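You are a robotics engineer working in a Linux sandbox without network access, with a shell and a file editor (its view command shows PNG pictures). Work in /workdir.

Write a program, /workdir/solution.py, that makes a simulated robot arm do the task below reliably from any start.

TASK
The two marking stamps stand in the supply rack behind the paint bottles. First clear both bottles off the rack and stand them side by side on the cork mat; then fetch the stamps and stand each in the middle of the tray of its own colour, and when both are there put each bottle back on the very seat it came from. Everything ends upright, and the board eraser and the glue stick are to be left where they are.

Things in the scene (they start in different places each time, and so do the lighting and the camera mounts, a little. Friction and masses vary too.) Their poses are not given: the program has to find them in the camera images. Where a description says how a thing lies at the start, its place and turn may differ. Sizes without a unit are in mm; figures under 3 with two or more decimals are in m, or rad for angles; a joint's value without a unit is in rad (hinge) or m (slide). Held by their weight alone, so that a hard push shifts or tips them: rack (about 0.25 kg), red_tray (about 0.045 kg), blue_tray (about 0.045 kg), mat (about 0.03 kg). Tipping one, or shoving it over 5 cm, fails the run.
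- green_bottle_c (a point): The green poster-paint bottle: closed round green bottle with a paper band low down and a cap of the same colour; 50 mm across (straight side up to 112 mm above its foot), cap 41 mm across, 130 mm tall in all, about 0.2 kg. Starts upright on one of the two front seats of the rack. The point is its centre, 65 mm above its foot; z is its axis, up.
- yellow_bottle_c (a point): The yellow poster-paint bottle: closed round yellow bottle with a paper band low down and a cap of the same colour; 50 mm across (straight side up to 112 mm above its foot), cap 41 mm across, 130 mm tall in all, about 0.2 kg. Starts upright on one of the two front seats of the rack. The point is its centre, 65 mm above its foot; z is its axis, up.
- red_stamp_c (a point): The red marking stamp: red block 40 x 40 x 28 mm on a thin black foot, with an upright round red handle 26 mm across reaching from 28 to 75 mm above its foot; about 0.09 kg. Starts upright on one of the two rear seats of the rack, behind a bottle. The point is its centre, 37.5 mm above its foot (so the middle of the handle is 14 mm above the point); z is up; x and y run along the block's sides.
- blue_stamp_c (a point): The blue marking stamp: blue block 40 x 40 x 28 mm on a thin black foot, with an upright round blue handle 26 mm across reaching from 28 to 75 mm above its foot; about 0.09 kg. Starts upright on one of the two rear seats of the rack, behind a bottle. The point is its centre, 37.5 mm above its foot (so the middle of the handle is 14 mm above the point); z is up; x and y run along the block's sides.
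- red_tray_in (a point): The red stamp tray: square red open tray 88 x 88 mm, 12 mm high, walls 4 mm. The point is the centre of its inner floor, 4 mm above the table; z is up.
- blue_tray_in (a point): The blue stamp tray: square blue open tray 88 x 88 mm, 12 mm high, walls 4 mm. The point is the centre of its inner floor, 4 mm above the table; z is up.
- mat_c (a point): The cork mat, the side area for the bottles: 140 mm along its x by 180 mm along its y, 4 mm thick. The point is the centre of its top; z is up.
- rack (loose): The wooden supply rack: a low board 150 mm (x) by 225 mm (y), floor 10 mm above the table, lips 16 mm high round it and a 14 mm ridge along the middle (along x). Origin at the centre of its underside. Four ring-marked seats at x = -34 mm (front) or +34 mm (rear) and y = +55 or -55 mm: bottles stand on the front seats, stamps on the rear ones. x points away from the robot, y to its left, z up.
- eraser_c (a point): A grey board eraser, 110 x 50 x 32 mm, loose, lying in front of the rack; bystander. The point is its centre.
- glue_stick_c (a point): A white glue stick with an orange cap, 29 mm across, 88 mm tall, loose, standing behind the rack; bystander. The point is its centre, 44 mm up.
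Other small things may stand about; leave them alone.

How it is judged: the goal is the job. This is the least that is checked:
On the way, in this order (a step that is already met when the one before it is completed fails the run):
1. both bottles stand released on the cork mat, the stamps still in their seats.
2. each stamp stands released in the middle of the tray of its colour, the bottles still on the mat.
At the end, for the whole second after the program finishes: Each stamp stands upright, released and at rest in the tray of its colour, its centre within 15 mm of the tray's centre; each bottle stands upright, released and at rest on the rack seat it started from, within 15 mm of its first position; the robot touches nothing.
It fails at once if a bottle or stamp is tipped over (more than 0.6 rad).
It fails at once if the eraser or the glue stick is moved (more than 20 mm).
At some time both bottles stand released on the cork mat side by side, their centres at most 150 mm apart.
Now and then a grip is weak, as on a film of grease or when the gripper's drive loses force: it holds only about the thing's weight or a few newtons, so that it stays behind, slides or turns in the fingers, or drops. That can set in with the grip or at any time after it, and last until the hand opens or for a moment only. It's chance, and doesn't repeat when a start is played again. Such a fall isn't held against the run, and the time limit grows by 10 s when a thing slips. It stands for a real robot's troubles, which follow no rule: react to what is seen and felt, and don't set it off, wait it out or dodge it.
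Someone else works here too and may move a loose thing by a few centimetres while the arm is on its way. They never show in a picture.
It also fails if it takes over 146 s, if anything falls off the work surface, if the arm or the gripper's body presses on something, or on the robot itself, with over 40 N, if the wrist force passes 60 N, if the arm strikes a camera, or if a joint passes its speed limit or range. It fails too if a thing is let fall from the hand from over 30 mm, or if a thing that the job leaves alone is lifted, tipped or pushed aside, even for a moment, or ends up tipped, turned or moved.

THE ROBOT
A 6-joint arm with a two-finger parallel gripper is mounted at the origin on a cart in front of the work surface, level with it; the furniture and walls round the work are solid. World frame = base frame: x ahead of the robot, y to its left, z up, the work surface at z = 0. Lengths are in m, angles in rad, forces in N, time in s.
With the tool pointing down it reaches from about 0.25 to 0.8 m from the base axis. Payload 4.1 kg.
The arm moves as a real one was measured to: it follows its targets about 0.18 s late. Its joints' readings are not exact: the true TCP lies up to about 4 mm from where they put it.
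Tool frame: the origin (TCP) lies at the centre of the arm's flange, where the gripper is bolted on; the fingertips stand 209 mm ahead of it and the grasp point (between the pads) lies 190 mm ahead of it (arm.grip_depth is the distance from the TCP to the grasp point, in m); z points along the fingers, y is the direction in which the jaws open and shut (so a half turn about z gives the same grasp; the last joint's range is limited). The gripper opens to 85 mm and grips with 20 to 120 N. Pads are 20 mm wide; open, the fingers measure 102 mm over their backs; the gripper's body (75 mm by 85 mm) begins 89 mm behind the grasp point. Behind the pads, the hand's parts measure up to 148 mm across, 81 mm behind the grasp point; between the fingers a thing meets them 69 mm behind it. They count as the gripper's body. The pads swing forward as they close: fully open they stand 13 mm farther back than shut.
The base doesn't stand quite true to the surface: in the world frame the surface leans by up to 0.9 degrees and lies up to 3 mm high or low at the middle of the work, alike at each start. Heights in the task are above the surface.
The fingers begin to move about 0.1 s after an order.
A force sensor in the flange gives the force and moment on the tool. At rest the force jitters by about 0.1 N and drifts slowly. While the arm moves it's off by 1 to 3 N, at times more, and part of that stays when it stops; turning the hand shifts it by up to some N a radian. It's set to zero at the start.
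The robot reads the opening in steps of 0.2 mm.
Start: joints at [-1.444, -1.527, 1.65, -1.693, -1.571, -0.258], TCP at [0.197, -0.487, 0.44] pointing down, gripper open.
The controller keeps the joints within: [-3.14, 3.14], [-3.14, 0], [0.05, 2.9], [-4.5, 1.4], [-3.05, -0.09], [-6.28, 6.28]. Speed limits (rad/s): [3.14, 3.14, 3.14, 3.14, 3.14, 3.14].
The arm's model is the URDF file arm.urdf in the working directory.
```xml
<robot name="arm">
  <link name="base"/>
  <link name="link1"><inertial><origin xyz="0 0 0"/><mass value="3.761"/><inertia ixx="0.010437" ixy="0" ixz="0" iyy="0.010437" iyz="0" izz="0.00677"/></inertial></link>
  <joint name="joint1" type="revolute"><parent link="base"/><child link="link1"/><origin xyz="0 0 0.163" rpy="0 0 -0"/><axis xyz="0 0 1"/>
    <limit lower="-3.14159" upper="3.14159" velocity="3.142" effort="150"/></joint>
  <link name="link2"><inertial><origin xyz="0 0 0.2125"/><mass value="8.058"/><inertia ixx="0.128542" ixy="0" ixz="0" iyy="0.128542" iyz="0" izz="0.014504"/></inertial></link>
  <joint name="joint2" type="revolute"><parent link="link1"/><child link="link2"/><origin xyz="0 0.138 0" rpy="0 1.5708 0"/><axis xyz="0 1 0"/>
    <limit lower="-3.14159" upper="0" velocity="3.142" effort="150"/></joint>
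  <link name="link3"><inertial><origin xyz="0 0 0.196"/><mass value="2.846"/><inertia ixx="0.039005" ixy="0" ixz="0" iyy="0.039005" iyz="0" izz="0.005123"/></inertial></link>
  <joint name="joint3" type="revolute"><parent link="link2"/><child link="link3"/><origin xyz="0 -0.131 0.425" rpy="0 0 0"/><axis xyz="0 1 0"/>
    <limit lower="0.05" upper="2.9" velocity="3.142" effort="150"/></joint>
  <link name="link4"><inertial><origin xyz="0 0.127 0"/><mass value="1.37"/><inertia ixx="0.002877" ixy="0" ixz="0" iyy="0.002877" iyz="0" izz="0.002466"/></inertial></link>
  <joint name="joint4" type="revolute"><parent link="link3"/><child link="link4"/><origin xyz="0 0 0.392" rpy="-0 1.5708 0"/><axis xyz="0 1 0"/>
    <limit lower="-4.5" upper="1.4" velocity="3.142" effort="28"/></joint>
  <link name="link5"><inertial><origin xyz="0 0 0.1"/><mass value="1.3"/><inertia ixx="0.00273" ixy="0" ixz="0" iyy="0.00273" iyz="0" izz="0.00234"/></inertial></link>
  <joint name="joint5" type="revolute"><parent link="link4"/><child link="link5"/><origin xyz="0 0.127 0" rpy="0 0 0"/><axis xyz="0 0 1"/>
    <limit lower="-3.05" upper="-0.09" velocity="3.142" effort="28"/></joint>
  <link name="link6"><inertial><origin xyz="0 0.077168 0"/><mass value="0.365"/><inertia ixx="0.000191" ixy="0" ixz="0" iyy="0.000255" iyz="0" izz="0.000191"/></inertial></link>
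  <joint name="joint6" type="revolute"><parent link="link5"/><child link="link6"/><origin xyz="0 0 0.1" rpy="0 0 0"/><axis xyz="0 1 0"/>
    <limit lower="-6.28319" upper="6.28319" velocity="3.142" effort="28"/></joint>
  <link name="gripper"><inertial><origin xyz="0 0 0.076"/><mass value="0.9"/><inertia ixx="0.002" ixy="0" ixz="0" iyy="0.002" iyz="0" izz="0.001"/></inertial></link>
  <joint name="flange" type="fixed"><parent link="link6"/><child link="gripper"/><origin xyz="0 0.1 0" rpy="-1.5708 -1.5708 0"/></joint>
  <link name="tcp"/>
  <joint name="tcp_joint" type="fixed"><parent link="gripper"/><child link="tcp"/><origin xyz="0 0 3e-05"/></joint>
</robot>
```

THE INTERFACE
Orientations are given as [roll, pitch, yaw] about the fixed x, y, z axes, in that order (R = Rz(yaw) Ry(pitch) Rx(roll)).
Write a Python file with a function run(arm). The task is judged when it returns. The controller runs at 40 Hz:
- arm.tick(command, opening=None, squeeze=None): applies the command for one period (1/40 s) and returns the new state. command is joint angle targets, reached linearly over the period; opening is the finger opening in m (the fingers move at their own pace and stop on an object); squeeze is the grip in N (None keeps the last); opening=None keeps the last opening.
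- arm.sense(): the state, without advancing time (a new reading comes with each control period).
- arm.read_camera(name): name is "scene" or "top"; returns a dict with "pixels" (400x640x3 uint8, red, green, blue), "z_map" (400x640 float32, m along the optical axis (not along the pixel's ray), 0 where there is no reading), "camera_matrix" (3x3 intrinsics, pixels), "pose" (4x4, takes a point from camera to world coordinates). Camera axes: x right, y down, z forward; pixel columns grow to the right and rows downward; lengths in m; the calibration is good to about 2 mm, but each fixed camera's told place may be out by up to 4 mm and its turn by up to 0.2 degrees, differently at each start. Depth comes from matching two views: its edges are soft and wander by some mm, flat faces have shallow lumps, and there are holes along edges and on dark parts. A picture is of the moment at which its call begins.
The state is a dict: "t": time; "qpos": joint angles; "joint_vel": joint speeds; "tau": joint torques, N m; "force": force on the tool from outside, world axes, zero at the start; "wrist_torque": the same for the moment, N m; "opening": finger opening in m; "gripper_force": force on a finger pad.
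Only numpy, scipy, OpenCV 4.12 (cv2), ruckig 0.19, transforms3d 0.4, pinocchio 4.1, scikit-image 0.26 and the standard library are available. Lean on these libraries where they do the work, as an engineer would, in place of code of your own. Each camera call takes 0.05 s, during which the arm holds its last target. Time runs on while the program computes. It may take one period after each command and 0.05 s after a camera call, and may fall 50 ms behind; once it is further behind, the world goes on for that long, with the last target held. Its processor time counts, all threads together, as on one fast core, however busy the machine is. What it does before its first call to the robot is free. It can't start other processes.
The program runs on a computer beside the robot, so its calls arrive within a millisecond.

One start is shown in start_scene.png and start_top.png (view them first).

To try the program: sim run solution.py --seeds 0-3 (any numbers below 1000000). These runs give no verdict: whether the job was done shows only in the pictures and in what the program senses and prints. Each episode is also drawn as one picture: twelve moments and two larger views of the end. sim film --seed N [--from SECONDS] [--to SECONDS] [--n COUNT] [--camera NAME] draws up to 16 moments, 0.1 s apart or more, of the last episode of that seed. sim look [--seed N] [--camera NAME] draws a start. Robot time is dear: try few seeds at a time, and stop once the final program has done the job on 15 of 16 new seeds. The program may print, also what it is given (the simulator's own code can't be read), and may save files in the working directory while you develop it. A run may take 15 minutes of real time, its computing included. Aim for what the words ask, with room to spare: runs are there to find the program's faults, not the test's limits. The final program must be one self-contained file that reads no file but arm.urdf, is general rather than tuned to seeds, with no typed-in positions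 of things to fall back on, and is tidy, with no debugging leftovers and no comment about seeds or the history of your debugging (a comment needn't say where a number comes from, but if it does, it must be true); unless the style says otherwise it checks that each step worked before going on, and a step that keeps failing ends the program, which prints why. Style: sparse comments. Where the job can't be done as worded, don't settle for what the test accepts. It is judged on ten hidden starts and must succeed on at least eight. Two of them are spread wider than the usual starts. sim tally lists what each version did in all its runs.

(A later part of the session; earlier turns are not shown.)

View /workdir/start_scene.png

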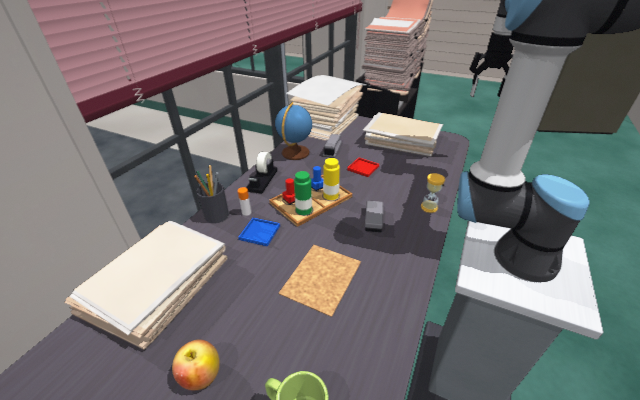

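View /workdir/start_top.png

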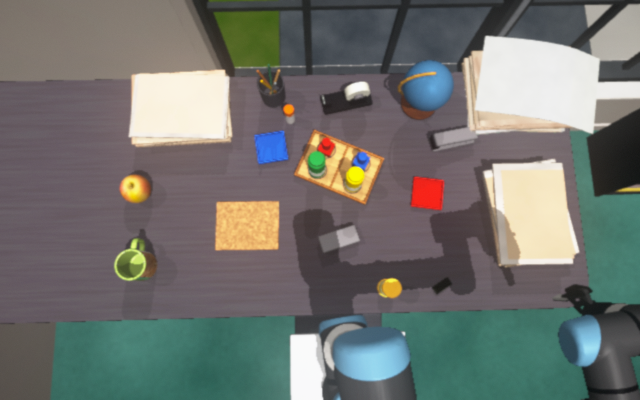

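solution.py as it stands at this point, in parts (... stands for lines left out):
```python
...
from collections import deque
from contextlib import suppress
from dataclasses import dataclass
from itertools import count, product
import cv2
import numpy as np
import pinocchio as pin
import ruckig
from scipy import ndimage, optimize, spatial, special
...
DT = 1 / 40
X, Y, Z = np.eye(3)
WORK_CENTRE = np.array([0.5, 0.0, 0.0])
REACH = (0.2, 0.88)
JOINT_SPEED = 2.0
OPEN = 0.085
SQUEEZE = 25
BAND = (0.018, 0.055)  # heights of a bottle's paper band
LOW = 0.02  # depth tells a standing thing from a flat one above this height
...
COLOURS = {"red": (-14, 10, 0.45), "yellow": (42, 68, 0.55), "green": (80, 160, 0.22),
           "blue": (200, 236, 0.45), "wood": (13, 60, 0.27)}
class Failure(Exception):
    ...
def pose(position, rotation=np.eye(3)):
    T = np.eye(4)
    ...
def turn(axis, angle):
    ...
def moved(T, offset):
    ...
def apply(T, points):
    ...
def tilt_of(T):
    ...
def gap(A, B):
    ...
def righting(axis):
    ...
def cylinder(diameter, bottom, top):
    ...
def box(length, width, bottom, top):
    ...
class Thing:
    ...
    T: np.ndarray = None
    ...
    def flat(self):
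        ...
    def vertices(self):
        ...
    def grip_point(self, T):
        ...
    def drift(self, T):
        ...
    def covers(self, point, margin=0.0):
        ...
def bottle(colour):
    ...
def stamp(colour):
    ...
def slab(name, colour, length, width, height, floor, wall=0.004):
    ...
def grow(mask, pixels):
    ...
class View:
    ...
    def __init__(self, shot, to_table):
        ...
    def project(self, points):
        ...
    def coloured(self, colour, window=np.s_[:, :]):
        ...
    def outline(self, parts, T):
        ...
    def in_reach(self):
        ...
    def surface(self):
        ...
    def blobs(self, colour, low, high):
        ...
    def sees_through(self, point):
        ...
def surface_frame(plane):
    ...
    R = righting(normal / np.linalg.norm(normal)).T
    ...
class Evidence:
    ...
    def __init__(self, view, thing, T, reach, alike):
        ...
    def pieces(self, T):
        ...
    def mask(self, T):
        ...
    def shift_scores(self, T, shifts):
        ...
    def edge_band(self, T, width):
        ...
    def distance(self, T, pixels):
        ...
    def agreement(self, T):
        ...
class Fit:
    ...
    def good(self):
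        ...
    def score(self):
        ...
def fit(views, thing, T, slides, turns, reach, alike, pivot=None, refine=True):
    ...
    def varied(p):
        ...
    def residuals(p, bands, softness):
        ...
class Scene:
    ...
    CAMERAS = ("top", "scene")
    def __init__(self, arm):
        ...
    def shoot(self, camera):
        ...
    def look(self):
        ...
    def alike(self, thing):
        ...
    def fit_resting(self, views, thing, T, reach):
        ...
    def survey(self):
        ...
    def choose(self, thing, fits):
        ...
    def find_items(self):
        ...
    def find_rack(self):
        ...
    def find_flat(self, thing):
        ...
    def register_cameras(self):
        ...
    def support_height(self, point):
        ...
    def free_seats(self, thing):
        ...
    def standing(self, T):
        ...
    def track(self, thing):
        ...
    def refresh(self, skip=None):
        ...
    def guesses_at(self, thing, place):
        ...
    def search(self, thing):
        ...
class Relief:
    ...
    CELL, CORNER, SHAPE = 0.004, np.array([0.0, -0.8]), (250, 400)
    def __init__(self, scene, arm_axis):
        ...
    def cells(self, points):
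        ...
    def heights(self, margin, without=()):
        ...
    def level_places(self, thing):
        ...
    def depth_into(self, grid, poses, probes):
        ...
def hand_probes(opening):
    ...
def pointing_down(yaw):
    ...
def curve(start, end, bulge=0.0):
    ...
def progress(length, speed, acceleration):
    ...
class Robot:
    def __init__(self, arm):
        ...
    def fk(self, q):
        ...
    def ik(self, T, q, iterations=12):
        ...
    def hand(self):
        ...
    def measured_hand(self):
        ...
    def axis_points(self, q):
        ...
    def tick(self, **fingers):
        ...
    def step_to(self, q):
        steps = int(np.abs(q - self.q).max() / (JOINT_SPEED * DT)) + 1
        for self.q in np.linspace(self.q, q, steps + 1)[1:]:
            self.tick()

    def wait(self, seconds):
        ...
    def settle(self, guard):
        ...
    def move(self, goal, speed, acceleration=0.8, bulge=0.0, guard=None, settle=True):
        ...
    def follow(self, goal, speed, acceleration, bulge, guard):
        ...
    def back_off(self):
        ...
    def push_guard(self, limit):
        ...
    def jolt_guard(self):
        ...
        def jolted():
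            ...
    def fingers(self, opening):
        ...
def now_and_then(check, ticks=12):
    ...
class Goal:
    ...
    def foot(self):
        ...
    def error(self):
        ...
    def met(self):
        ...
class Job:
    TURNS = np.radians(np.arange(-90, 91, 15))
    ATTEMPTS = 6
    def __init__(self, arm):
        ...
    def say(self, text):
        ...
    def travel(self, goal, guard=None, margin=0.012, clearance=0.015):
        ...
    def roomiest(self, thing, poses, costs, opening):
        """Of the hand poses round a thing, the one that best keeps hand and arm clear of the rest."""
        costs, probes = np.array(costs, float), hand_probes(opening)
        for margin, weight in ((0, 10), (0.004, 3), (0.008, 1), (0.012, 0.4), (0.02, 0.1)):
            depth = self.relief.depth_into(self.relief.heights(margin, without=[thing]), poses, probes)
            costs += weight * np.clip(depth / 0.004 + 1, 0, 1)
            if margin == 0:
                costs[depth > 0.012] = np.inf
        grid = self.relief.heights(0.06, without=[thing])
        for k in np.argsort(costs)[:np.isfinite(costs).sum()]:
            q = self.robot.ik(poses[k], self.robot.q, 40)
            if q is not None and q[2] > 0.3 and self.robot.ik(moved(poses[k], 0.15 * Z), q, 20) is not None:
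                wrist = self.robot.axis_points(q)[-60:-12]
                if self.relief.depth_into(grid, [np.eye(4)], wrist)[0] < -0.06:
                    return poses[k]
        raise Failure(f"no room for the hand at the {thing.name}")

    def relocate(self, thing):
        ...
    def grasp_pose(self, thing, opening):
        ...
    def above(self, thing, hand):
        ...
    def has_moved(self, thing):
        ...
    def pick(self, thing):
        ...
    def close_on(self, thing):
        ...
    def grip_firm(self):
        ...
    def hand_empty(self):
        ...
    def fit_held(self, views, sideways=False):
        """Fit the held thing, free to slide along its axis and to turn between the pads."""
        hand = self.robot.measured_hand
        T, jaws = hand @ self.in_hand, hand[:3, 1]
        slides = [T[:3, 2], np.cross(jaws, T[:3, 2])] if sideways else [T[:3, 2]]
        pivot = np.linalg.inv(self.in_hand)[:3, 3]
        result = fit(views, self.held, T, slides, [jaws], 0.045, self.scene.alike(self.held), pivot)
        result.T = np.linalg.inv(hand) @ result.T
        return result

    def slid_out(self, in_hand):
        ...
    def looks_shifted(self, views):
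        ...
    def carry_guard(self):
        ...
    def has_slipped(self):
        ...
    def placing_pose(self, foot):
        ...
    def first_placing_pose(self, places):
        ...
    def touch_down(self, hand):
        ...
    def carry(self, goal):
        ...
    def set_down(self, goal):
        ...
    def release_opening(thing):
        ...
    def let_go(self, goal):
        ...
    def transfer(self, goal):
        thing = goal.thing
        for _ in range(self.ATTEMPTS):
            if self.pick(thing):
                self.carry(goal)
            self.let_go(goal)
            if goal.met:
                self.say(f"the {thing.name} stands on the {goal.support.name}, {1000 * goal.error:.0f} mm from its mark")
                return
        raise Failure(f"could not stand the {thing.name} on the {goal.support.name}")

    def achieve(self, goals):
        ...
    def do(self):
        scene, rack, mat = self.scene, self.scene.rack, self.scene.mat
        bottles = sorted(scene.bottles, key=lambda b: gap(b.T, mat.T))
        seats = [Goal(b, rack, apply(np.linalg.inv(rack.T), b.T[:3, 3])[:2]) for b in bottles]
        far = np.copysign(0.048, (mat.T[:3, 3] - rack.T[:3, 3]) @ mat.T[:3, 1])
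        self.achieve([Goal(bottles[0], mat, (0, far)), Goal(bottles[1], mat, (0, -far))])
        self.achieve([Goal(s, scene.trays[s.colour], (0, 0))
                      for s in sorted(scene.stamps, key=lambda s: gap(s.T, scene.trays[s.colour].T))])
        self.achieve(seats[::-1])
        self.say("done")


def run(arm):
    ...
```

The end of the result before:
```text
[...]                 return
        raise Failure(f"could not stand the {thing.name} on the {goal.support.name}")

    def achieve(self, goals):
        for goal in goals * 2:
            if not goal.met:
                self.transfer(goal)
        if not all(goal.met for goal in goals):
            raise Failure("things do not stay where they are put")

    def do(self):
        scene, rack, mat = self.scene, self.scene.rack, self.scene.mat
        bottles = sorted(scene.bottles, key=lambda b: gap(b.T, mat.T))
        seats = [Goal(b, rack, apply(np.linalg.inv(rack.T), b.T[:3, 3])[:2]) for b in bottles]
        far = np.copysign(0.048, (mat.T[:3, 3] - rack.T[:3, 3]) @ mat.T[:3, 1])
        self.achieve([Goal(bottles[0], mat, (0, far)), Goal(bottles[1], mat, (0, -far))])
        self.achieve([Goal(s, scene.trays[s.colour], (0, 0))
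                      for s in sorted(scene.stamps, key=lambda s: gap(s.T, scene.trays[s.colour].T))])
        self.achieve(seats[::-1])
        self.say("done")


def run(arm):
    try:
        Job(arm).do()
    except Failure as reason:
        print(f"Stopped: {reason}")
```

```bash
cd /workdir; python - <<'E'
s=open('solution.py').read()
def rep(a,b,n=1):
    global s
    assert s.count(a)==n,(s.count(a),a); s=s.replace(a,b)
rep("self.rays","rays",2)
rep("        for self.q in np.linspace(self.q, q, steps + 1)[1:]:\n","        for target in np.linspace(self.q, q, steps + 1)[1:]:\n            self.q = target\n")
rep('''self.say(f"the {thing.name} stands on the {goal.support.name}, {1000 * goal.error:.0f} mm from its mark")''','''self.say(f"the {thing.name} stands on the {goal.support.name}, {1000 * goal.error:.0f} mm off")''')
rep('''                wrist = self.robot.axis_points(q)[-60:-12]
                if self.relief.depth_into(grid, [np.eye(4)], wrist)[0] < -0.06:''','''                forearm_and_wrist = self.robot.axis_points(q)[-60:-12]
                if self.relief.depth_into(grid, [np.eye(4)], forearm_and_wrist)[0] < -0.06:''')
rep('"""Fit the held thing, free to slide along its axis and to turn between the pads."""','"""Fit the held thing\'s pose in the hand, free to slide and to turn between the pads."""')
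rep('''        self.achieve([Goal(s, scene.trays[s.colour], (0, 0))
                      for s in sorted(scene.stamps, key=lambda s: gap(s.T, scene.trays[s.colour].T))])
        self.achieve(seats[::-1])
''','''        trays = sorted((Goal(s, scene.trays[s.colour], (0, 0)) for s in scene.stamps), key=lambda goal: goal.error)
        self.achieve(trays)
        self.achieve(seats[::-1] + trays)
''')
open('solution.py','w').write(s)
E
python -m pyflakes solution.py 2>/dev/null; sed -n 350,705p solution.py | head -180; sim run solution.py --seeds 100-107 | grep -v drawn
```

```text
    def shoot(self, camera):
        return View(self.arm.read_camera(camera), self.to_table[self.CAMERAS.index(camera)])

    def look(self):
        self.views = [self.shoot(camera) for camera in self.CAMERAS]

    def alike(self, thing):
        return [s for s in self.supports if s is not thing and s.colour == thing.colour and s.T is not None]

    def fit_resting(self, views, thing, T, reach):
        return fit(views, thing, T, [X, Y], [] if thing.round and tilt_of(T) < 0.1 else [Z], reach, self.alike(thing))

    def survey(self):
        self.to_table = [np.eye(4)] * 2
        self.look()
        planes = [view.surface() for view in self.views]
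        self.table = surface_frame(np.mean(planes, axis=0))
        self.to_table = [np.linalg.inv(surface_frame(plane)) for plane in planes]
        self.look()
        self.find_items()
        self.find_rack()
        for thing in self.supports[1:]:
            self.find_flat(thing)
        self.register_cameras()

    def choose(self, thing, fits):
        best = max(fits, key=lambda f: f.score, default=None)
        if best is None or best.seen < 0.4 or best.misfit > 0.3:
            raise Failure(f"cannot find the {thing.name}")
        thing.T = best.T

    def find_items(self):
        top, floor = self.views[0], self.rack.floor
        for thing in self.items:
            crown = floor + thing.height
            places = [np.median(blob, axis=0) for blob in top.blobs(thing.colour, crown - 0.03, crown + 0.015)]
            guesses = [pose([x, y, floor], turn(Z, yaw))
                       for (x, y, _), yaw in product(places, [0] if thing.round else [-0.4, 0.4])]
            if thing is not self.items[0]:
                guesses = [T for T in guesses if gap(T, self.items[0].T) < 0.17]
            self.choose(thing, [self.fit_resting([top], thing, T, 0.012) for T in guesses])

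    def find_rack(self):
        front, rear = (np.mean([t.T[:3, 3] for t in row], axis=0) for row in (self.bottles, self.stamps))
        yaw = np.arctan2(*(rear - front)[1::-1])
        guess = pose((front + rear) / 2 * [1, 1, 0], turn(Z, yaw))
        self.choose(self.rack, [self.fit_resting(self.views[:1], self.rack, guess, 0.01)])

    def find_flat(self, thing):
        fits = []
        for blob in self.views[0].blobs(thing.colour, -0.015, LOW):
            blob = blob[~self.rack.covers(blob, 0.008)]
            if len(blob) < 200:
                continue
            (x, y), _, degrees = cv2.minAreaRect(np.ascontiguousarray(blob[:, :2]))
            for yaw in np.radians([degrees, degrees + 90]):
                fits.append(self.fit_resting(self.views[:1], thing, pose([x, y, 0], turn(Z, yaw)), 0.02))
        self.choose(thing, fits)

    def register_cameras(self):
        """Share the cameras' disagreement about where things are between the two."""
        pairs = []
        for thing in self.items + self.supports:
            side = self.fit_resting(self.views[1:], thing, thing.T, 0.02)
            if side.good and side.seen > 0.5:
                pairs.append((thing.T[:3, 3], side.T[:3, 3]))
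        if len(pairs) < 2:
            raise Failure("the two cameras do not show the same things")
        above, side = np.array(pairs).transpose(1, 0, 2)
        offset = np.median(above - side, axis=0)
        shifts = (-offset / 2, offset / 2)
        self.to_table = [moved(T, shift) for T, shift in zip(self.to_table, shifts)]
        for thing in self.items + self.supports:
            thing.T = moved(thing.T, shifts[0])
        self.refresh()

    def support_height(self, point):
        return max([s.floor for s in self.supports if s.covers(point)], default=0.0)

    def free_seats(self, thing):
        seats = apply(self.rack.T, np.array(list(product((-0.034, 0.034), (-0.055, 0.055), [self.rack.floor]))))
        return [seat for seat in seats
                if all(gap(pose(seat), other.T) > 0.058 for other in self.items if other is not thing)]

    def standing(self, T):
        """The upright pose on whatever lies under T."""
        return pose([*T[:2, 3], self.support_height(T[:3, 3])], righting(T[:3, 2]) @ T[:3, :3])

    def track(self, thing):
        result = self.fit_resting(self.views, thing, thing.T, 0.06)
        if not thing.flat and tilt_of(thing.T) < 0.01:
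            rested = self.standing(result.T)
            if abs(rested[2, 3] - result.T[2, 3]) > 0.001:
                result = self.fit_resting(self.views, thing, rested, 0.015)
        # The rack is often half hidden, so small apparent shifts of it are not believed.
        if result.good and (thing is not self.rack or gap(result.T, thing.T) > 0.008):
            thing.T = result.T
        return result

    def refresh(self, skip=None):
        self.look()
        self.fits = {thing: self.track(thing) for thing in self.supports + self.items if thing is not skip}

    def guesses_at(self, thing, place):
        for yaw in (-0.4, 0.4):
            yield self.standing(pose(place, turn(Z, yaw)))
        centre = np.array([*place[:2], self.support_height(place) + thing.radius])
        for heading in np.arange(16) * np.pi / 8:
            R = turn(Z, heading) @ turn(Y, np.pi / 2)
            yield pose(centre - R @ thing.parts[0].mean(0), R)

    def search(self, thing):
        """Find a thing that is not where it was expected, whether it stands, leans or lies."""
        places = [np.median(blob, axis=0) for blob in self.views[0].blobs(thing.colour, LOW, 0.16)]
        places.sort(key=lambda place: np.linalg.norm(place - thing.T[:3, 3]))
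        alike, fits = self.alike(thing), []
        rough = [fit(self.views, thing, T, [X, Y], [], 0.021, alike, refine=False)
                 for place in places[:3] for T in self.guesses_at(thing, place)]
        for guess in sorted(rough, key=lambda f: f.misfit - f.seen)[:4]:
            fits.append(fit(self.views, thing, guess.T, [X, Y, Z], [X, Y, Z], 0, alike))
            if tilt_of(guess.T) < 0.01:
                fits.append(self.fit_resting(self.views, thing, self.standing(guess.T), 0))
        fits = [f for f in fits if -0.01 < apply(f.T, thing.vertices)[:, 2].min() < 0.025]
        best = max(fits, key=lambda f: f.score + 0.03 * (tilt_of(f.T) < 0.01), default=None)
        if best is None or best.seen < 0.3 or best.misfit > 0.25:
            raise Failure(f"lost the {thing.name}")
        thing.T = best.T


# ---------------------------------------------------------------- clearance

class Relief:
    """Heights of everything on the table, widened by a margin."""

    CELL, CORNER, SHAPE = 0.004, np.array([0.0, -0.8]), (250, 400)

    def __init__(self, scene, arm_axis):
        self.scene = scene
        view = scene.views[0]
        raised = view.valid & (view.height > 0.012)
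        robot = np.zeros_like(raised)
        robot[raised] = spatial.cKDTree(arm_axis).query(view.points[raised], distance_upper_bound=0.1)[0] < 0.1
        known = robot.copy()
        for thing in scene.items + scene.supports:
            known |= view.outline(thing.parts + thing.plain, thing.T)
        keep = raised & ~grow(known, 4)
        self.clutter = np.zeros(self.SHAPE, np.float32)
        points = view.points[keep]
        np.maximum.at(self.clutter, self.cells(points), np.minimum(view.height[keep], points[:, 2]))

    def cells(self, points):
        index = np.clip(np.rint((points[..., :2] - self.CORNER) / self.CELL), 0, np.subtract(self.SHAPE, 1))
        return tuple(np.moveaxis(index.astype(int), -1, 0))

    def heights(self, margin, without=()):
        things = [t for t in self.scene.supports + self.scene.items if t not in without]
        pieces = [apply(t.T, part) for t in things for part in t.hollow or t.parts + t.plain]
        grid = np.zeros_like(self.clutter)
        for points in sorted(pieces, key=lambda points: points[:, 2].max()):
            hull = cv2.convexHull(np.transpose(self.cells(points))[:, ::-1].astype(np.int32))
            cv2.fillConvexPoly(grid, hull, float(points[:, 2].max()))
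        grid = np.maximum(grid, self.clutter)
        size = 2 * round(margin / self.CELL) + 1
        return cv2.dilate(grid, cv2.getStructuringElement(cv2.MORPH_ELLIPSE, (size, size)))

    def level_places(self, thing):
        """Points where the thing could stand, with room for the hand."""
        foot = self.heights(thing.radius + 0.012, without=[thing])
        lowest = ndimage.minimum_filter(self.heights(0, without=[thing]), round(2 * thing.radius / self.CELL) + 3)
        free = (foot == lowest) & (foot < 0.011) & (self.heights(0.052, without=[thing]) < 0.045)
        places = np.c_[np.argwhere(free) * self.CELL + self.CORNER, foot[free]]
        radius = np.linalg.norm(places[:, :2], axis=1)
        return places[(radius > 0.33) & (radius < 0.75) & (places[:, 0] > 0.28)]

    def depth_into(self, grid, poses, probes):
        """How far the hand would have to rise, at each pose, for the probe points to clear the grid."""
        poses = np.asarray(poses)
        points = probes @ poses[:, :3, :3].transpose(0, 2, 1) + poses[:, None, :3, 3]
        return (grid[self.cells(points)] - points[..., 2]).max(1)

seed 100: ran (89.62 s, 2.92 s of it while the program computed)
  peaks (forces smoothed over 0.04 s; joint_speed as a share of its limit): {'wrist_N': 11.74, 'joint_speed': 0.48}
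  printed:
     16.1 s: the yellow bottle stands on the mat, 3 mm off
     31.5 s: the green bottle stands on the mat, 5 mm off
     44.7 s: the red stamp stands on the red tray, 1 mm off
     57.2 s: the blue stamp stands on the blue tray, 3 mm off
     73.0 s: the green bottle stands on the rack, 3 mm off
     88.1 s: the yellow bottle stands on the rack, 3 mm off
     88.1 s: done
seed 101: ran (87.67 s, 2.82 s of it while the program computed)
  peaks (forces smoothed over 0.04 s; joint_speed as a share of its limit): {'wrist_N': 12.64, 'joint_speed': 0.49}
  printed:
     15.2 s: the green bottle stands on the mat, 2 mm off
     29.8 s: the yellow bottle stands on the mat, 1 mm off
     43.4 s: the red stamp stands on the red tray, 2 mm off
     56.8 s: the blue stamp stands on the blue tray, 1 mm off
     71.8 s: the yellow bottle stands on the rack, 3 mm off
     86.2 s: the green bottle stands on the rack, 1 mm off
     86.2 s: done
seed 102: ran (88.32 s, 3.19 s of it while the program computed)
  peaks (forces smoothed over 0.04 s; joint_speed as a share of its limit): {'wrist_N': 10.18, 'joint_speed': 0.48}; upsets: ['mat was moved 26 mm at 8.5 s']
  printed:
     13.0 s: the mat has moved
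     17.8 s: the yellow bottle stands on the mat, 4 mm off
     33.0 s: the green bottle stands on the mat, 8 mm off
     45.9 s: the blue stamp stands on the blue tray, 1 mm off
     59.0 s: the red stamp stands on the red tray, 5 mm off
     72.7 s: the green bottle stands on the rack, 3 mm off
     86.8 s: the yellow bottle stands on the rack, 2 mm off
     86.8 s: done
seed 103: ran (87.11 s, 2.76 s of it while the program computed)
  peaks (forces smoothed over 0.04 s; joint_speed as a share of its limit): {'wrist_N': 11.89, 'joint_speed': 0.47}; upsets: ['mat was moved 18 mm at 1.9 s']
  printed:
     15.6 s: the yellow bottle stands on the mat, 6 mm off
     30.2 s: the green bottle stands on the mat, 1 mm off
     42.2 s: the red stamp stands on the red tray, 3 mm off
     55.9 s: the blue stamp stands on the blue tray, 3 mm off
     70.9 s: the green bottle stands on the rack, 1 mm off
     85.6 s: the yellow bottle stands on the rack, 7 mm off
     85.6 s: done
seed 104: ran (86.74 s, 2.89 s of it while the program computed)
  peaks (forces smoothed over 0.04 s; joint_speed as a share of its limit): {'wrist_N': 11.3, 'joint_speed': 0.54}
  printed:
     15.1 s: the yellow bottle stands on the mat, 4 mm off
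     29.6 s: the green bottle stands on the mat, 6 mm off
     42.5 s: the red stamp stands on the red tray, 5 mm off
     56.7 s: the blue stamp stands on the blue tray, 3 mm off
     70.9 s: the green bottle stands on the rack, 4 mm off
     85.2 s: the yellow bottle stands on the rack, 5 mm off
     85.2 s: done
seed 105: ran (86.08 s, 3.15 s of it while the program computed)
  peaks (forces smoothed over 0.04 s; joint_speed as a share of its limit): {'wrist_N': 9.56, 'joint_speed': 0.44}; upsets: ['mat was moved 29 mm at 8.2 s']
  printed:
     11.6 s: the mat has moved
     16.4 s: the green bottle stands on the mat, 2 mm off
     31.0 s: the yellow bottle stands on the mat, 5 mm off
     43.2 s: the red stamp stands on the red tray, 1 mm off
     56.8 s: the blue stamp stands on the blue tray, 0 mm off
     70.8 s: the yellow bottle stands on the rack, 3 mm off
     84.6 s: the green bottle stands on the rack, 1 mm off
     84.6 s: done
seed 106: ran (93.96 s, 3.48 s of it while the program computed)
  peaks (forces smoothed over 0.04 s; joint_speed as a share of its limit): {'wrist_N': 11.08, 'joint_speed': 0.47}
  printed:
     15.3 s: the yellow bottle stands on the mat, 2 mm off
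     29.5 s: the green bottle stands on the mat, 3 mm off
     35.5 s: setting the red stamp down to grip it anew
     51.7 s: the red stamp stands on the red tray, 4 mm off
     64.9 s: the blue stamp stands on the blue tray, 1 mm off
     78.5 s: the green bottle stands on the rack, 2 mm off
     92.4 s: the yellow bottle stands on the rack, 1 mm off
     92.4 s: done
seed 107: ran (82.53 s, 2.62 s of it while the program computed)
  peaks (forces smoothed over 0.04 s; joint_speed as a share of its limit): {'wrist_N': 12.32, 'joint_speed': 0.5}
  printed:
     14.7 s: the yellow bottle stands on the mat, 3 mm off
     29.0 s: the green bottle stands on the mat, 9 mm off
     41.0 s: the blue stamp stands on the blue tray, 8 mm off
     53.3 s: the red stamp stands on the red tray, 2 mm off
     67.2 s: the green bottle stands on the rack, 2 mm off
     81.0 s: the yellow bottle stands on the rack, 2 mm off
     81.0 s: done
8 run
```

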